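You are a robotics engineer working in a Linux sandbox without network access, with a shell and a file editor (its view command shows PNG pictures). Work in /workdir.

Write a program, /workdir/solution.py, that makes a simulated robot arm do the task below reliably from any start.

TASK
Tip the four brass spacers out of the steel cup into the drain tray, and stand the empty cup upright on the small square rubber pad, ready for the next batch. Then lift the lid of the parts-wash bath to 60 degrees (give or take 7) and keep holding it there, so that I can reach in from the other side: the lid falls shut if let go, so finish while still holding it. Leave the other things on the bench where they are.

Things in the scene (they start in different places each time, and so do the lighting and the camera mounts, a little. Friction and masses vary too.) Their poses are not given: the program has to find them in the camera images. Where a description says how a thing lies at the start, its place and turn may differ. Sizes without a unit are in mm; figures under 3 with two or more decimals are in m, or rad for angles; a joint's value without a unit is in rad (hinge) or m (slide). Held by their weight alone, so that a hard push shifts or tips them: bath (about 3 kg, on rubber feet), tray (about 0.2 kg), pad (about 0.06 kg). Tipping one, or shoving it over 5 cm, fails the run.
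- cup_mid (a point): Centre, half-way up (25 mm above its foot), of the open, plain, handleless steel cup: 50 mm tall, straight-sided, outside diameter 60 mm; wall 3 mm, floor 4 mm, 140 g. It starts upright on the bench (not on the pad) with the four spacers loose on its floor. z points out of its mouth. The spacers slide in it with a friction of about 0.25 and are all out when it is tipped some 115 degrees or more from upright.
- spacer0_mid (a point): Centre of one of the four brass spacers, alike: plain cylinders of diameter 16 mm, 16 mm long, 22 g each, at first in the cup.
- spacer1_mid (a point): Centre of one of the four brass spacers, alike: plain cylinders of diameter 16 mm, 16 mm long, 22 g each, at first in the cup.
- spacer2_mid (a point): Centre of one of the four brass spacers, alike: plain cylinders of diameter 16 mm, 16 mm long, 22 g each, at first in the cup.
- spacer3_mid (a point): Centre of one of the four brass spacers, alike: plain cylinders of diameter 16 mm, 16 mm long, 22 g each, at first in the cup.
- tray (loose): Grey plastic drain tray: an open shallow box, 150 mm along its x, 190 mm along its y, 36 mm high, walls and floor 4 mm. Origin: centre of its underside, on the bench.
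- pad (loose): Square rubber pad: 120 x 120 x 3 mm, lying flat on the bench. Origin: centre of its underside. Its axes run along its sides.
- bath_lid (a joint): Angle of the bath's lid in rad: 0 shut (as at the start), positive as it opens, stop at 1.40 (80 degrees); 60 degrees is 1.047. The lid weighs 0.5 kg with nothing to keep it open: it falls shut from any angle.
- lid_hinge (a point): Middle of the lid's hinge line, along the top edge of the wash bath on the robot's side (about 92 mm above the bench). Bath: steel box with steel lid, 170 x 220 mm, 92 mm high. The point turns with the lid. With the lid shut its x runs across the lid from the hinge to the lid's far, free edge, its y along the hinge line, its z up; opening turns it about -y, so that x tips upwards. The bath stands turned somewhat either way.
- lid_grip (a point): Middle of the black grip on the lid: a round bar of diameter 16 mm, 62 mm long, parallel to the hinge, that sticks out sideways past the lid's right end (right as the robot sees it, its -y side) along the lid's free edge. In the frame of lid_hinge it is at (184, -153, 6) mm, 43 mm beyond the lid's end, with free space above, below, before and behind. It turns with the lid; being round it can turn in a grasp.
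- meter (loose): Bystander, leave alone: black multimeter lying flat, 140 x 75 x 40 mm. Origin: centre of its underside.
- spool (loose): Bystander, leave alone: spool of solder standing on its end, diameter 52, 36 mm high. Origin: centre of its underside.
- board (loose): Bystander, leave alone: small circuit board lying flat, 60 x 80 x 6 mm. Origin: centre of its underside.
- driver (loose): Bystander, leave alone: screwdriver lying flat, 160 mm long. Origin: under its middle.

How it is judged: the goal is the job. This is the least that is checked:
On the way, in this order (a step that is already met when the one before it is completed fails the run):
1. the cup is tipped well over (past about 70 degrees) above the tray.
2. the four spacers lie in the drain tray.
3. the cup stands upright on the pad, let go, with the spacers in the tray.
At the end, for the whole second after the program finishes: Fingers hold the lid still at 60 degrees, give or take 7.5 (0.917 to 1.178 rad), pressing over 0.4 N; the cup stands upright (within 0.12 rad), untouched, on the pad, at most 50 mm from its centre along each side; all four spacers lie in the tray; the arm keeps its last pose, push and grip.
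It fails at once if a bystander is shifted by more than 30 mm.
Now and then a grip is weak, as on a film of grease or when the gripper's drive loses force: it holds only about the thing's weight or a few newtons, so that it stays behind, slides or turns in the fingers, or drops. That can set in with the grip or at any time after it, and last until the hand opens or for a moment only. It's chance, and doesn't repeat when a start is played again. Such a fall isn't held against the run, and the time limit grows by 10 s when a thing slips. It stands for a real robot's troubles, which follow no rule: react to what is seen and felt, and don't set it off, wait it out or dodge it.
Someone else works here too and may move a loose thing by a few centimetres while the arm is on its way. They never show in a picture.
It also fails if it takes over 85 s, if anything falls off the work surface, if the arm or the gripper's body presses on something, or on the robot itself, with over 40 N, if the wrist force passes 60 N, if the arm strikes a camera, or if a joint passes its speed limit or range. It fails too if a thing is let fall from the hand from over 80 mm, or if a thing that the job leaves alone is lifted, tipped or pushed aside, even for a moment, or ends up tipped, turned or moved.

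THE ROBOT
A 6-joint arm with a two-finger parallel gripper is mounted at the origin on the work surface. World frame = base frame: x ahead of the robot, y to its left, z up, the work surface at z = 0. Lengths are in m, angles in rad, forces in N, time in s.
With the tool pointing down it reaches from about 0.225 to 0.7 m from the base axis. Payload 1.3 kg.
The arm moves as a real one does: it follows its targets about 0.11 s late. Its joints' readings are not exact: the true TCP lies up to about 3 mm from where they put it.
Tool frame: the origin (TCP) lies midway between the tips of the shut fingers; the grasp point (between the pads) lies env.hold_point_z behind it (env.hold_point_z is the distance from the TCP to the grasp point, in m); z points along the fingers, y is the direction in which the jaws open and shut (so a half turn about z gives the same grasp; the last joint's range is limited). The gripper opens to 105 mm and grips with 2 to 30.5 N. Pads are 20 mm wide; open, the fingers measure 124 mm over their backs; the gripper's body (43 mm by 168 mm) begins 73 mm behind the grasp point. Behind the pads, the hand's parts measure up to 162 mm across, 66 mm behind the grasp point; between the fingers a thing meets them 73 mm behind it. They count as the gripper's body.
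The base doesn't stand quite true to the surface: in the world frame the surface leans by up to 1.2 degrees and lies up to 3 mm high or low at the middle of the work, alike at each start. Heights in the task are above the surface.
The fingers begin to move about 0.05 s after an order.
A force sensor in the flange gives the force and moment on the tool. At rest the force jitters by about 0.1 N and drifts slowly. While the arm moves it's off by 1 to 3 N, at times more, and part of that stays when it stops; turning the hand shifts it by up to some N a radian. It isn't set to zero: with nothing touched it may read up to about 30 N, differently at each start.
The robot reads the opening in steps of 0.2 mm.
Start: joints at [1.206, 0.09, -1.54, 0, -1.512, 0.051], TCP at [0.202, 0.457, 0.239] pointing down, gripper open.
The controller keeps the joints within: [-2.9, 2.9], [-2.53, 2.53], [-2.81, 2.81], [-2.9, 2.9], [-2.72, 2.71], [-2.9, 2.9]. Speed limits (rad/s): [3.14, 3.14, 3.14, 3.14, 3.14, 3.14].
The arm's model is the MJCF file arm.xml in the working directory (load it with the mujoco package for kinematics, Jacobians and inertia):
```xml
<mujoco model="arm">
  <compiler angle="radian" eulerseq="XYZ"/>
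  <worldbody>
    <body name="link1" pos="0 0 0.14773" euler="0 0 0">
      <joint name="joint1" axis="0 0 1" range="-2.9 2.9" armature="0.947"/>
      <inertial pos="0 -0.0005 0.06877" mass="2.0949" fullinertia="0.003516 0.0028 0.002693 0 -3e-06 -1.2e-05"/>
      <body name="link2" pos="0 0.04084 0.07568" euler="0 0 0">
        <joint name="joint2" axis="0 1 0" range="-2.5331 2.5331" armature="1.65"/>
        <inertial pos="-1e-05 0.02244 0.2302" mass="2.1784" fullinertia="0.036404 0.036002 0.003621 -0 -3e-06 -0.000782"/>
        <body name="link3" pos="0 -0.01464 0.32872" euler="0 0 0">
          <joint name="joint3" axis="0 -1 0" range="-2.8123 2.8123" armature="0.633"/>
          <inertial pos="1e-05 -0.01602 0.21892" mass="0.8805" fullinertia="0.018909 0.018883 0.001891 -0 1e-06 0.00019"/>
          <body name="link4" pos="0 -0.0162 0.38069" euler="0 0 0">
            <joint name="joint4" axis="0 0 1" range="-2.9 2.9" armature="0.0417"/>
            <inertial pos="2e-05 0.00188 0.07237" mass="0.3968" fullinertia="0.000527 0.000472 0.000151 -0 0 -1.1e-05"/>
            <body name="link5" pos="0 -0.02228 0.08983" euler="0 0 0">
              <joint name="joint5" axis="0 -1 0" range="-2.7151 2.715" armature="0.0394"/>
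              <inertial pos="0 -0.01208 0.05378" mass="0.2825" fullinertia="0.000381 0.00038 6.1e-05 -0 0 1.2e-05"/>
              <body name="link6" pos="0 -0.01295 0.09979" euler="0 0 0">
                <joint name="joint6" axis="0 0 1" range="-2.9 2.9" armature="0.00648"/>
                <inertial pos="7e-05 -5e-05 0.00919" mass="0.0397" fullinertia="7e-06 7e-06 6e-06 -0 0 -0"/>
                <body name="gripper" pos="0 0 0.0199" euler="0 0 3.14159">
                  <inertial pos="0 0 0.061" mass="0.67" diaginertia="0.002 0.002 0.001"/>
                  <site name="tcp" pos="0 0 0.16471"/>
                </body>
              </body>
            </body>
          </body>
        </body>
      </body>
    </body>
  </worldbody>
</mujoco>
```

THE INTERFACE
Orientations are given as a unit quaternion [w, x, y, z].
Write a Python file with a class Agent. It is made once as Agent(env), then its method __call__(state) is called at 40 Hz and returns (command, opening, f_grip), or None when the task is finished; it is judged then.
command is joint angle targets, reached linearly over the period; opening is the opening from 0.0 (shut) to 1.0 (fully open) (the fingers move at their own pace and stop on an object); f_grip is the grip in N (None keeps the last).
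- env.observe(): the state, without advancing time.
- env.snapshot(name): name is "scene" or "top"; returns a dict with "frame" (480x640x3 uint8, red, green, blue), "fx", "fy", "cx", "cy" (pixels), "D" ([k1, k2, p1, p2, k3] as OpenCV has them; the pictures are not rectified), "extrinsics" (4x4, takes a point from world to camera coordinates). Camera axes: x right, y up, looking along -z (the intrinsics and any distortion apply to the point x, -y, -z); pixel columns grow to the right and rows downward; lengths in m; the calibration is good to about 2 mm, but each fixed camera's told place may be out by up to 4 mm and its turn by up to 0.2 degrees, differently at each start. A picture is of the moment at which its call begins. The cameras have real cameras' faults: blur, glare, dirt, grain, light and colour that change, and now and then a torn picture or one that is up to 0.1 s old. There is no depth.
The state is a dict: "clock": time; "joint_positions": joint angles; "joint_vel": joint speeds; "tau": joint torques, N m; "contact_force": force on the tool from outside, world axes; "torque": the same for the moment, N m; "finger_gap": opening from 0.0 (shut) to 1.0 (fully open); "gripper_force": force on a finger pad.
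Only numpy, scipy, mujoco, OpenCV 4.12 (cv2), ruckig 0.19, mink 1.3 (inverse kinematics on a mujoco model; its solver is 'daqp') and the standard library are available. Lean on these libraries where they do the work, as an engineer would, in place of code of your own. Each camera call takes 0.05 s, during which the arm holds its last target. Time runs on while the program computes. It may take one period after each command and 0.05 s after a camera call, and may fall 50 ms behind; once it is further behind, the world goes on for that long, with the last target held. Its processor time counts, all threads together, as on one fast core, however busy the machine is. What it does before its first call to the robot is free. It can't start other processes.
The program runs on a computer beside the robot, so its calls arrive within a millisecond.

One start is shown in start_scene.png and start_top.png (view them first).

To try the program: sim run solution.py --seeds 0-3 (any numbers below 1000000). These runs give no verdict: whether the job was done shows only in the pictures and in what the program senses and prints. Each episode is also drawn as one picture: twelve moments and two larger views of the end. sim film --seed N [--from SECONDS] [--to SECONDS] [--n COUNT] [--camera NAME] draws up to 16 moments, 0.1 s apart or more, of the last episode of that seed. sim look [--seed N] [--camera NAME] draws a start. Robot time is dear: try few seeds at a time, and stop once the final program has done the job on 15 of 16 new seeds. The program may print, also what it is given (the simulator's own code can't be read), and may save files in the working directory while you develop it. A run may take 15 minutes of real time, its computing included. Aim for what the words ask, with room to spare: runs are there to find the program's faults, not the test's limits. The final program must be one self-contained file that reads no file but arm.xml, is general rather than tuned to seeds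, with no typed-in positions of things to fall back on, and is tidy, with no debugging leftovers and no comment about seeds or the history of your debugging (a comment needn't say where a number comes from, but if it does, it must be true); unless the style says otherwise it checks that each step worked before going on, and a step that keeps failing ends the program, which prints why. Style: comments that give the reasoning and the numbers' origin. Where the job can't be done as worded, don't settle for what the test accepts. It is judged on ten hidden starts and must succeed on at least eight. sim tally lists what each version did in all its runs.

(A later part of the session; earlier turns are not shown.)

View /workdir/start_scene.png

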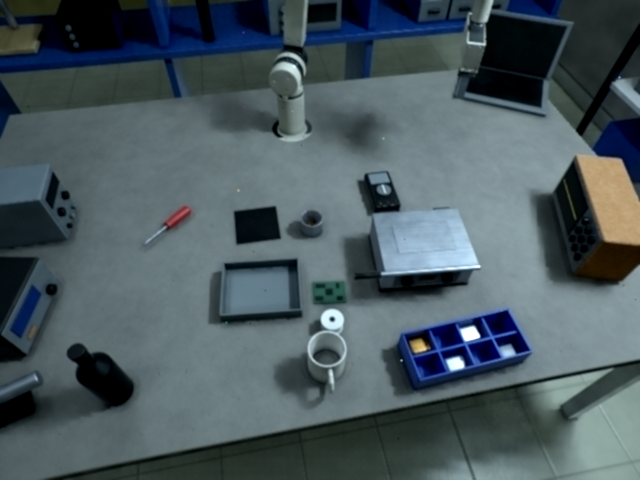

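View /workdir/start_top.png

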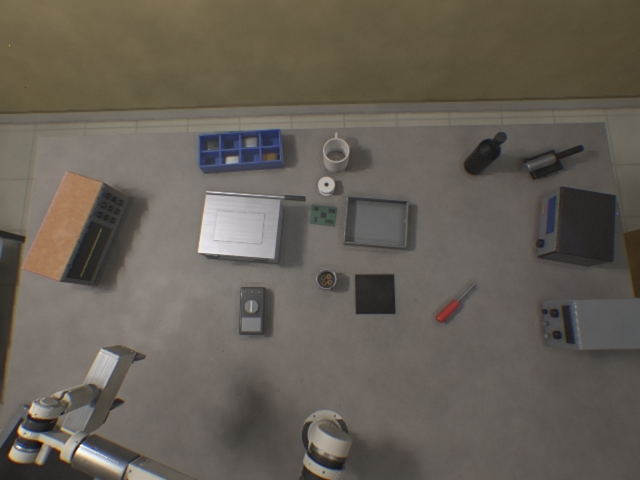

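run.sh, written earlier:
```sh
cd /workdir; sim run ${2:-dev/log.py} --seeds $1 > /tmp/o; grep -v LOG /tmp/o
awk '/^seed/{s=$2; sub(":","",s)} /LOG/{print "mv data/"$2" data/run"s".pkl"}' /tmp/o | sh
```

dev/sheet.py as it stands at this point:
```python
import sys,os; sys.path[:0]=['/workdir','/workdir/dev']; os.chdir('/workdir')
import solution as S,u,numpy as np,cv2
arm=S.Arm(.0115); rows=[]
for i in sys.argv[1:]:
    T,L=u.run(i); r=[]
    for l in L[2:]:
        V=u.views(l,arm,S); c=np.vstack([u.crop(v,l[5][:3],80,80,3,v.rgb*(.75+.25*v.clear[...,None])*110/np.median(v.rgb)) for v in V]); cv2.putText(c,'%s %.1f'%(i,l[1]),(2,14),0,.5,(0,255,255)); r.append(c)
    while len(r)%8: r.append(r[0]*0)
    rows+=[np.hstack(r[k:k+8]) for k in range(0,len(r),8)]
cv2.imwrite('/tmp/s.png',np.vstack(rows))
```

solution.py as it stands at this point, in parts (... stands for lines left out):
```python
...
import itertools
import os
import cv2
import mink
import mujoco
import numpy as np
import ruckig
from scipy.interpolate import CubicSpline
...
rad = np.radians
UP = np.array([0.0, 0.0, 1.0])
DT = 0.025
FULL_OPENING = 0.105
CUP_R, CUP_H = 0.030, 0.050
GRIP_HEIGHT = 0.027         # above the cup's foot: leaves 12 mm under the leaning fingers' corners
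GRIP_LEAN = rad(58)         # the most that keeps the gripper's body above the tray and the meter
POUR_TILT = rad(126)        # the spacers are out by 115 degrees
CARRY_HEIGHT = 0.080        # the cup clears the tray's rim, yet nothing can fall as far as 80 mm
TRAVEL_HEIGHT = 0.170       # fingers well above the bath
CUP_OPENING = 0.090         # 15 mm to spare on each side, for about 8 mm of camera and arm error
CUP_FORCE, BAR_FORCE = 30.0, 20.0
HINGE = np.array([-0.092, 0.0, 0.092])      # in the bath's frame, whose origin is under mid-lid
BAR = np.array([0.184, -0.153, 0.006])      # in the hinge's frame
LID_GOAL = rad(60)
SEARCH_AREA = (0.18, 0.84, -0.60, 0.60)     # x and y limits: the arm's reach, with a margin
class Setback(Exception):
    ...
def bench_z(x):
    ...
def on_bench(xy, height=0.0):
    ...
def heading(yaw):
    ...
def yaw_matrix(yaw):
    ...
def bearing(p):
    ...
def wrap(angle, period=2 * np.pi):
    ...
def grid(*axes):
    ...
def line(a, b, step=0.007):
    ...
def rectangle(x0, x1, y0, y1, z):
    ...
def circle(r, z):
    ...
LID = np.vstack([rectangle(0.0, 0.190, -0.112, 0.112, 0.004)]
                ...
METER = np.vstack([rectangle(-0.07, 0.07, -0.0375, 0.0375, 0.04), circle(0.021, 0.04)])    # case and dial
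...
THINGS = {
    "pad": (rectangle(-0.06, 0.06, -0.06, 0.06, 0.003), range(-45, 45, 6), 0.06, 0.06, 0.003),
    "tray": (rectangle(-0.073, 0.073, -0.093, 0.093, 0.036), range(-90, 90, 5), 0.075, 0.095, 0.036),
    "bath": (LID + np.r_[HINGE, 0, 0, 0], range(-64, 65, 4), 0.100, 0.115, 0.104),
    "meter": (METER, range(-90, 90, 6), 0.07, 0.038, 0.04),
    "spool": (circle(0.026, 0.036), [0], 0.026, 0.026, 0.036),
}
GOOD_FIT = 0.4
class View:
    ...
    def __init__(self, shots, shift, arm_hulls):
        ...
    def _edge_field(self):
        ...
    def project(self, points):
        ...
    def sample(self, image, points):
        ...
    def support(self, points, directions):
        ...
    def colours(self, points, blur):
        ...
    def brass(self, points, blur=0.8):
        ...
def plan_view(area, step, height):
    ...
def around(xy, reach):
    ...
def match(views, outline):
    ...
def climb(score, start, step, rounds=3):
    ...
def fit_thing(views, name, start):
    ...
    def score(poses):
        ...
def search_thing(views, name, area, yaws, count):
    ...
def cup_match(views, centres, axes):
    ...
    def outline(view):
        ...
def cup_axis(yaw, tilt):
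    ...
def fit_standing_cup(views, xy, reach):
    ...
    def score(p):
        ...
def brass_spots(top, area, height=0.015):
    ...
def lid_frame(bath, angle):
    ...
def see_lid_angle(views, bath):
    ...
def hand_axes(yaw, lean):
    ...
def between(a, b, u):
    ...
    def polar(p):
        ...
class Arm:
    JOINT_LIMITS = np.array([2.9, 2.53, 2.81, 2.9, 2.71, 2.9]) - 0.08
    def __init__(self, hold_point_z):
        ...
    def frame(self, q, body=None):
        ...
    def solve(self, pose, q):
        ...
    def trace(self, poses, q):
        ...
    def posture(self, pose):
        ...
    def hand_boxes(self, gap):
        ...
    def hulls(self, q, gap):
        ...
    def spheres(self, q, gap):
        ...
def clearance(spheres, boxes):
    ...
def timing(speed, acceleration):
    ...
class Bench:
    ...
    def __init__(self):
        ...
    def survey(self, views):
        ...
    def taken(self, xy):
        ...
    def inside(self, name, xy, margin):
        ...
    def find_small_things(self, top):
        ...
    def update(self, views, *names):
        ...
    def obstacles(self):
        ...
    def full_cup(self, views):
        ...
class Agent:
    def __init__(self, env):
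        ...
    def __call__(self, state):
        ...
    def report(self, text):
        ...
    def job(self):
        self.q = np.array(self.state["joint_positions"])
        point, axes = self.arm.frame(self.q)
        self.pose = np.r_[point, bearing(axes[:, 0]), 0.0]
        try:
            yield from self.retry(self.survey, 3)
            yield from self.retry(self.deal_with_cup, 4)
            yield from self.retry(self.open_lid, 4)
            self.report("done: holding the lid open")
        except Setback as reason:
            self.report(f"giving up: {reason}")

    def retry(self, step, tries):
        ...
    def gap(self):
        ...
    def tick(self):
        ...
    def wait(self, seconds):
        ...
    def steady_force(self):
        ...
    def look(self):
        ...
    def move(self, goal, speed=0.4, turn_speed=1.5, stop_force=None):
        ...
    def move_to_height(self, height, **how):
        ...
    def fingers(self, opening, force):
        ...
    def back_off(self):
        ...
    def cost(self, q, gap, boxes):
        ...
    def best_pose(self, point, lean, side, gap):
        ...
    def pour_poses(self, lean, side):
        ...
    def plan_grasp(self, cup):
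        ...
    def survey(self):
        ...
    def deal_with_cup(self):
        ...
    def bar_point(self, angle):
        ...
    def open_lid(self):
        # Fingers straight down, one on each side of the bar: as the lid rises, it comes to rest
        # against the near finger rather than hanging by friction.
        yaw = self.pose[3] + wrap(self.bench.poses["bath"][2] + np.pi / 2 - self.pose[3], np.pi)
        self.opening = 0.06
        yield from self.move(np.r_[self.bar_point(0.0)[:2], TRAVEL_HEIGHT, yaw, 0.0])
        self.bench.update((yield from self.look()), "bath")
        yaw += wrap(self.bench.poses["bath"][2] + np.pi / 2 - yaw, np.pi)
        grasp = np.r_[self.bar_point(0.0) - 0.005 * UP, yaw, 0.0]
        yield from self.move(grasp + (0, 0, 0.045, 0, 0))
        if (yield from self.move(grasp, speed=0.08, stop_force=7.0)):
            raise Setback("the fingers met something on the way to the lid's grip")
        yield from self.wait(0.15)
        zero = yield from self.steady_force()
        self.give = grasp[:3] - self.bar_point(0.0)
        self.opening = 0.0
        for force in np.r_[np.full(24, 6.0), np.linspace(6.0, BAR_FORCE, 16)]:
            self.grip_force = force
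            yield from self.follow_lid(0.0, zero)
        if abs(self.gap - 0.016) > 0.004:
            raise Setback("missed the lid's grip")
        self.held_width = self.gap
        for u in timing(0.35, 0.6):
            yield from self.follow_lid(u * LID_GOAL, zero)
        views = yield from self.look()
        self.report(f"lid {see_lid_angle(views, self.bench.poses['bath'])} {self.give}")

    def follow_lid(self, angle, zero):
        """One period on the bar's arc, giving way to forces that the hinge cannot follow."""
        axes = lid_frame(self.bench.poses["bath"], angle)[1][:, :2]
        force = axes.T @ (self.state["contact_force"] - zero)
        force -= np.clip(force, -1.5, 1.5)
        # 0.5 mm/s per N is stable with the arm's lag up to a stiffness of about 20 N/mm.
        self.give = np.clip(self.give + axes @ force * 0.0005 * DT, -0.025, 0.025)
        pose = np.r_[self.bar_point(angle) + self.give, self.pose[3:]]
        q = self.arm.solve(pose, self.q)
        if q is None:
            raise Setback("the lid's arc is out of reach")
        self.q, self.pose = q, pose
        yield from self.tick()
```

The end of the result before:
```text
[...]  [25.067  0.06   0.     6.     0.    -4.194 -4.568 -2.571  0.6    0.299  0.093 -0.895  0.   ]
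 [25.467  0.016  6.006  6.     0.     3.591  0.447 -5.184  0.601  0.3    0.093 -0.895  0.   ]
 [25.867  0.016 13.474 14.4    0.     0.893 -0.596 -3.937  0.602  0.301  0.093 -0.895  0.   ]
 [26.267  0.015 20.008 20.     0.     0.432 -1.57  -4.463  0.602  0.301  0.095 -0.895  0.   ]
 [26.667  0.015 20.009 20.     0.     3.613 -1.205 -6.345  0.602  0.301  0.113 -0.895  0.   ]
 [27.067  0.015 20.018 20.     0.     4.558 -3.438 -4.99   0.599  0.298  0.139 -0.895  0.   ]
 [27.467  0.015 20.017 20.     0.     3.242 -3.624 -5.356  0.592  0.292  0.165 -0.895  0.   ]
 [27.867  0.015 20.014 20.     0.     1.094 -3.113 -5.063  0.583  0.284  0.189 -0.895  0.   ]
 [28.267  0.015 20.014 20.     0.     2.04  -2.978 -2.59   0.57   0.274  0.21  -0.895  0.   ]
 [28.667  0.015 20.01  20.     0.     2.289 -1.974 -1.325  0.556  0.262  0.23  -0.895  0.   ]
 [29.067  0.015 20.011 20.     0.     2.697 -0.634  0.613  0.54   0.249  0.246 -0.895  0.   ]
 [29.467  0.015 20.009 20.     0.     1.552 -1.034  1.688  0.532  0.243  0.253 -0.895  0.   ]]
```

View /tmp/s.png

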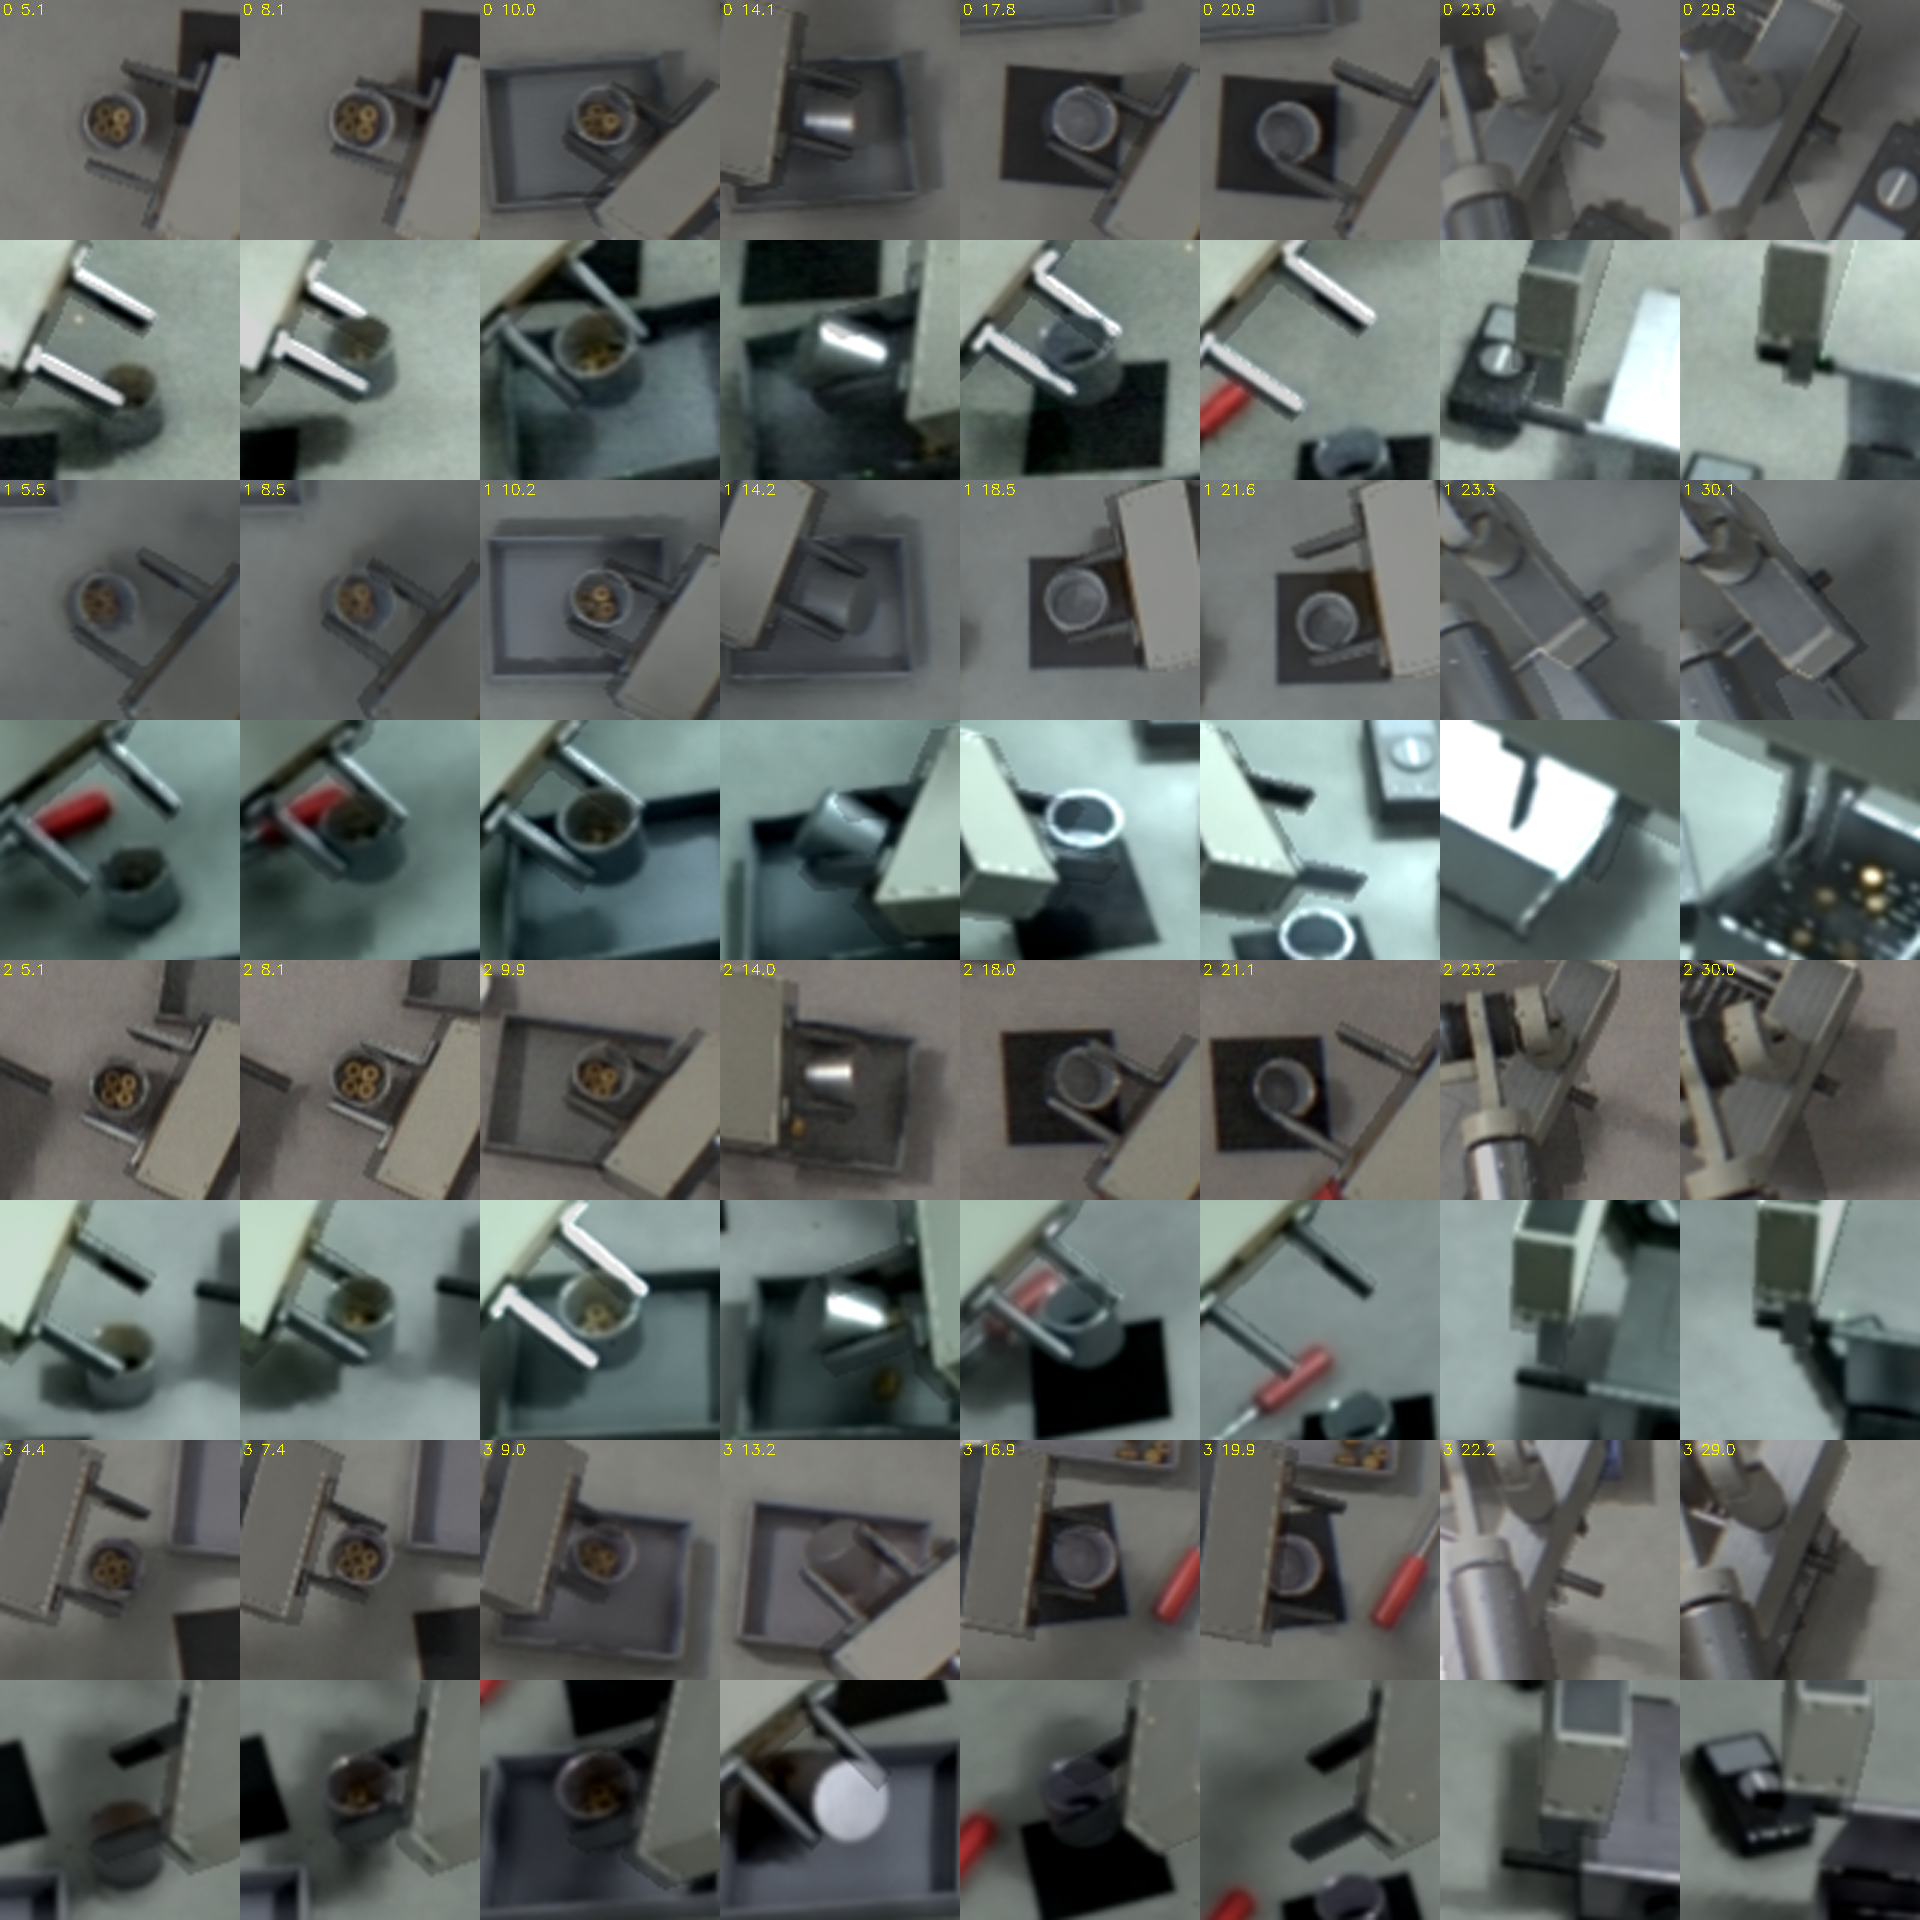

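```bash
cd /workdir; python - <<'E'
s=open('solution.py').read()
s=s.replace("self.bar_point(0.0) - 0.005 * UP","self.bar_point(0.0) - 0.008 * UP")
s=s.replace("pose = np.r_[self.bar_point(angle) + self.give, self.pose[3:]]","pose = np.r_[self.bar_point(angle) + self.give + 0.008 * angle * UP, self.pose[3:]]")
s=s.replace("yield from self.retry(self.deal_with_cup, 4)","yield from self.retry(self.deal_with_cup, 2)")
open('solution.py','w').write(s)
E
sh dev/run.sh 4-11 | cut -c1-330
```

```text
seed 4: ran (31.74 s, 0.29 s of it while the program computed)
  peaks (forces smoothed over 0.04 s; joint_speed as a share of its limit): {'wrist_N': 12.74, 'joint_speed': 0.56}
  printed:
      5.4 s  cup [ 0.562 -0.319  0.023] 0.38642523037914295
     18.9 s  [(array([ 0.68 , -0.125]), 0.3680207133293152), (array([ 0.662, -0.119]), 0.36331018805503845), (array([ 0.678, -0.137]), 0.35086774826049805), (array([ 0.632, -0.127]), 0.32180413603782654), (array([ 0.68 , -0.149]), 0.253202348947525), (array([ 0.65 , -0.117]), 0.23800712823867798), (array([ 0.674, -0.113]), 0.170
     20.2 s  down [ 0.421  0.068  0.031 -1.407 -1.012] 0.0033049429502801687
     22.0 s  (array([0.419, 0.071, 0.026]), 0.5688737093782358)
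     30.4 s  lid (np.float64(1.0122909661567112), np.float32(0.54074264)) [ 0.007  0.002 -0.007]
     30.4 s  done: holding the lid open
seed 5: ran (31.77 s, 0.28 s of it while the program computed)
  peaks (forces smoothed over 0.04 s; joint_speed as a share of its limit): {'wrist_N': 12.23, 'joint_speed': 0.5}
  printed:
      4.8 s  cup [ 0.515 -0.007  0.024] 0.29495589120392995
     17.9 s  [(array([ 0.48, -0.38]), 0.37743446230888367), (array([ 0.482, -0.392]), 0.3435509204864502), (array([ 0.504, -0.396]), 0.3153975307941437), (array([ 0.516, -0.358]), 0.30570724606513977), (array([ 0.494, -0.388]), 0.20424090325832367), (array([ 0.478, -0.368]), 0.18139171600341797), (array([ 0.492, -0.4  ]), 0.1082
     19.2 s  down [ 0.315 -0.311  0.033 -1.723  1.012] 0.003479864448953797
     20.9 s  (array([ 0.314, -0.313,  0.028]), 0.403427217075084)
     30.5 s  lid (np.float64(1.0210176124166828), np.float32(0.43777204)) [ 0.006  0.001 -0.008]
     30.5 s  done: holding the lid open
seed 6: ran (31.57 s, 0.17 s of it while the program computed)
  peaks (forces smoothed over 0.04 s; joint_speed as a share of its limit): {'wrist_N': 8.94, 'joint_speed': 0.54}
  printed:
      4.7 s  cup [0.452 0.091 0.025] 0.48247966354929744
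     18.5 s  [(array([ 0.638, -0.186]), 0.3172145485877991), (array([ 0.646, -0.212]), 0.29772457480430603), (array([ 0.634, -0.24 ]), 0.2702135741710663), (array([ 0.666, -0.242]), 0.25310295820236206), (array([ 0.64 , -0.198]), 0.13632433116436005), (array([ 0.644, -0.224]), 0.10202014446258545), (array([ 0.636, -0.174]), 0.09
     19.8 s  down [ 0.435 -0.139  0.031 -1.878 -1.012] 0.0032413344018294085
     21.6 s  (array([ 0.437, -0.138,  0.025]), 0.5742567801170294)
     30.3 s  lid (np.float64(1.0210176124166828), np.float32(0.4839265)) [ 0.005  0.001 -0.008]
     30.3 s  done: holding the lid open
seed 7: ran (31.2 s, 0.23 s of it while the program computed)
  peaks (forces smoothed over 0.04 s; joint_speed as a share of its limit): {'wrist_N': 7.47, 'joint_speed': 0.49}
  printed:
      5.1 s  cup [ 0.432 -0.153  0.025] 0.49785853913008826
     18.2 s  [(array([ 0.543, -0.317]), 0.3210386633872986), (array([ 0.551, -0.401]), 0.3066650927066803), (array([ 0.575, -0.351]), 0.2881591320037842), (array([ 0.547, -0.373]), 0.2853391468524933), (array([ 0.549, -0.389]), 0.1561545729637146), (array([ 0.545, -0.361]), 0.1206851452589035), (array([ 0.555, -0.319]), 0.085572
     19.6 s  down [ 0.568 -0.013  0.028 -1.384  1.012] 0.003010322230262704
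     21.4 s  (array([ 0.569, -0.012,  0.023]), 0.5964311893910713)
     29.9 s  lid (np.float64(1.0210176124166828), np.float32(0.47697622)) [ 0.004  0.001 -0.007]
     29.9 s  done: holding the lid open
seed 8: ran (32.1 s, 0.38 s of it while the program computed)
  peaks (forces smoothed over 0.04 s; joint_speed as a share of its limit): {'wrist_N': 9.6, 'joint_speed': 0.52}; upsets: ['tray was moved 16 mm at 8.5 s']
  printed:
      4.9 s  cup [ 0.454 -0.153  0.025] 0.46712492476450757
     18.9 s  [(array([ 0.632, -0.322]), 0.3739674985408783), (array([ 0.632, -0.306]), 0.29872122406959534), (array([ 0.654, -0.264]), 0.2865969240665436), (array([ 0.624, -0.296]), 0.23563545942306519), (array([ 0.62 , -0.284]), 0.1889750063419342), (array([ 0.622, -0.314]), 0.1334965080022812), (array([ 0.644, -0.324]), 0.1274
     20.2 s  down [ 0.382 -0.284  0.031 -2.21   1.012] 0.0024876361154710126
     22.0 s  (array([ 0.385, -0.289,  0.026]), 0.5132396578221731)
     30.8 s  lid (np.float64(1.0210176124166828), np.float32(0.48366937)) [ 0.001  0.    -0.007]
     30.8 s  done: holding the lid open
seed 9: ran (31.28 s, 0.21 s of it while the program computed)
  peaks (forces smoothed over 0.04 s; joint_speed as a share of its limit): {'wrist_N': 14.71, 'joint_speed': 0.49}; upsets: ['tray was moved 22 mm at 7.7 s']
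  printed:
      4.1 s  cup [0.506 0.005 0.024] 0.34865863274233155
     17.7 s  []
     19.1 s  down [ 0.477 -0.346  0.029  0.942 -1.012] 0.0027238452315243057
     20.8 s  (array([ 0.48 , -0.346,  0.024]), 0.4277256791058388)
     30.0 s  lid (np.float64(1.0122909661567112), np.float32(0.44941792)) [ 0.007  0.001 -0.008]
     30.0 s  done: holding the lid open
seed 10: ran (30.17 s, 0.28 s of it while the program computed)
  peaks (forces smoothed over 0.04 s; joint_speed as a share of its limit): {'wrist_N': 13.39, 'joint_speed': 0.52}
  printed:
      4.7 s  cup [ 0.457 -0.2    0.025] 0.37044571518277297
     17.3 s  [(array([ 0.564, -0.371]), 0.3893435001373291), (array([ 0.56 , -0.391]), 0.3542109429836273), (array([ 0.556, -0.339]), 0.3020321726799011), (array([ 0.544, -0.333]), 0.2790220081806183), (array([ 0.548, -0.389]), 0.20789013803005219), (array([ 0.566, -0.359]), 0.17804411053657532), (array([ 0.57 , -0.383]), 0.1661
     18.7 s  down [ 0.576 -0.111  0.026 -1.971  1.012] 0.0020032848132083524
     20.4 s  (array([ 0.577, -0.113,  0.022]), 0.5450446953835361)
     28.9 s  lid (np.float64(1.0122909661567112), np.float32(0.6064571)) [ 0.008 -0.001 -0.007]
     28.9 s  done: holding the lid open
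seed 11: ran (32.09 s, 0.37 s of it while the program computed)
  peaks (forces smoothed over 0.04 s; joint_speed as a share of its limit): {'wrist_N': 8.96, 'joint_speed': 0.63}
  printed:
      6.0 s  cup [ 0.521 -0.33   0.024] 0.41946009678915497
     19.0 s  []
     20.4 s  down [ 0.563  0.024  0.028 -1.527 -1.012] 0.0033051896006538184
     22.2 s  (array([0.561, 0.023, 0.023]), 0.6144249177718075)
     30.8 s  lid (np.float64(1.0210176124166828), np.float32(0.5086635)) [ 0.006 -0.001 -0.007]
     30.8 s  done: holding the lid open
seed 4 drawn, picture: /workdir/pics/film_30_4.png
seed 5 drawn, picture: /workdir/pics/film_30_5.png
seed 6 drawn, picture: /workdir/pics/film_30_6.png
seed 7 drawn, picture: /workdir/pics/film_30_7.png
seed 8 drawn, picture: /workdir/pics/film_30_8.png
seed 9 drawn, picture: /workdir/pics/film_30_9.png
seed 10 drawn, picture: /workdir/pics/film_30_10.png
seed 11 drawn, picture: /workdir/pics/film_30_11.png
8 run
```

```bash
cd /workdir; cat > dev/t3.py <<'E'
import sys,os; sys.path[:0]=['/workdir','/workdir/dev']; os.chdir('/workdir')
import solution as S,u,numpy as np,cv2
np.set_printoptions(precision=3,suppress=True,linewidth=200)
arm=S.Arm(.0115); ims=[]
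for i in range(12):
    T,L=u.run(i); h=T[:,-1]>0
    k=np.where(h&(T[:,-1]<.03))[0][0]
    print(i,'min force share %.2f'%(T[h,2]/T[h,3]).min(),'gap',np.ptp(T[h&(T[:,-1]>.03),1]).round(4),T[h&(T[:,-1]>.03),1].mean().round(4),'close shift',(T[k,8:11]-T[k-42,8:11]),'F',T[k,5:8]-T[k-42,5:8])
    l=L[-2]; V=u.views(l,arm,S); t=l[6]['tray']; pl=S.plan_view(S.around(t,.12),.002,.015)
    a=[np.clip(v.sample(v.rgb,pl)[...,::-1]*120/np.median(v.rgb),0,255) for v in V]+[np.clip(v.brass(pl)*500,0,255)[...,None].repeat(3,2) for v in V]
    ims.append(cv2.resize(np.hstack([x[:120,:120] for x in a]).astype(np.uint8),None,fx=2,fy=2,interpolation=cv2.INTER_CUBIC))
    b=V[0].brass(pl); print('    area',(b>.5*b.max()).sum()*4,'sum/max',(b[b>.25*b.max()].sum()/b.max()*4).round(),b.max())
cv2.imwrite('/tmp/s.png',np.hstack([np.vstack(ims[:6]),np.vstack(ims[6:])]))
E
python dev/t3.py
```

View /tmp/s.png

```text
0 min force share 1.00 gap 0.0 0.0583 close shift [ 0.002 -0.001  0.   ] F [ 3.39  -4.471  1.656]
    area 996 sum/max 936.0 0.40172267
1 min force share 1.00 gap 0.0002 0.0599 close shift [0.002 0.002 0.   ] F [ 4.239  2.366 -0.313]
    area 844 sum/max 801.0 0.374113
2 min force share 1.00 gap 0.0 0.0601 close shift [-0.  0.  0.] F [-2.476  0.943  1.381]
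    area 1132 sum/max 1092.0 0.4338743
3 min force share 1.00 gap 0.0 0.0601 close shift [-0.001  0.     0.   ] F [-3.045 -0.598  2.14 ]
    area 552 sum/max 560.0 0.3988886
4 min force share 1.00 gap 0.0 0.0604 close shift [ 0.003 -0.     0.   ] F [ 6.129 -2.318 -0.17 ]
    area 1160 sum/max 1036.0 0.445654
5 min force share 0.99 gap 0.0 0.0596 close shift [0.002 0.    0.   ] F [ 5.107 -1.802  0.679]
    area 896 sum/max 833.0 0.4294818
6 min force share 1.00 gap 0.0002 0.0595 close shift [ 0.001 -0.     0.   ] F [ 4.206 -2.834 -0.612]
    area 688 sum/max 654.0 0.40355894
7 min force share 0.99 gap 0.0002 0.06 close shift [ 0.001 -0.     0.   ] F [ 4.424 -0.19  -0.324]
    area 844 sum/max 835.0 0.37688679
8 min force share 0.99 gap 0.0002 0.0597 close shift [-0.001  0.     0.   ] F [-4.843  1.778  6.465]
    area 708 sum/max 686.0 0.3996429
9 min force share 0.99 gap 0.0 0.0604 close shift [ 0.004 -0.     0.   ] F [ 6.022 -2.719 -0.857]
    area 800 sum/max 834.0 0.3510105
10 min force share 0.99 gap 0.0 0.0603 close shift [ 0.003 -0.002  0.   ] F [ 4.443 -4.293  0.354]
    area 1032 sum/max 974.0 0.42772397
11 min force share 1.00 gap 0.0002 0.0586 close shift [ 0.001 -0.001  0.   ] F [ 3.722 -3.705  0.424]
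    area 704 sum/max 690.0 0.30060235
```

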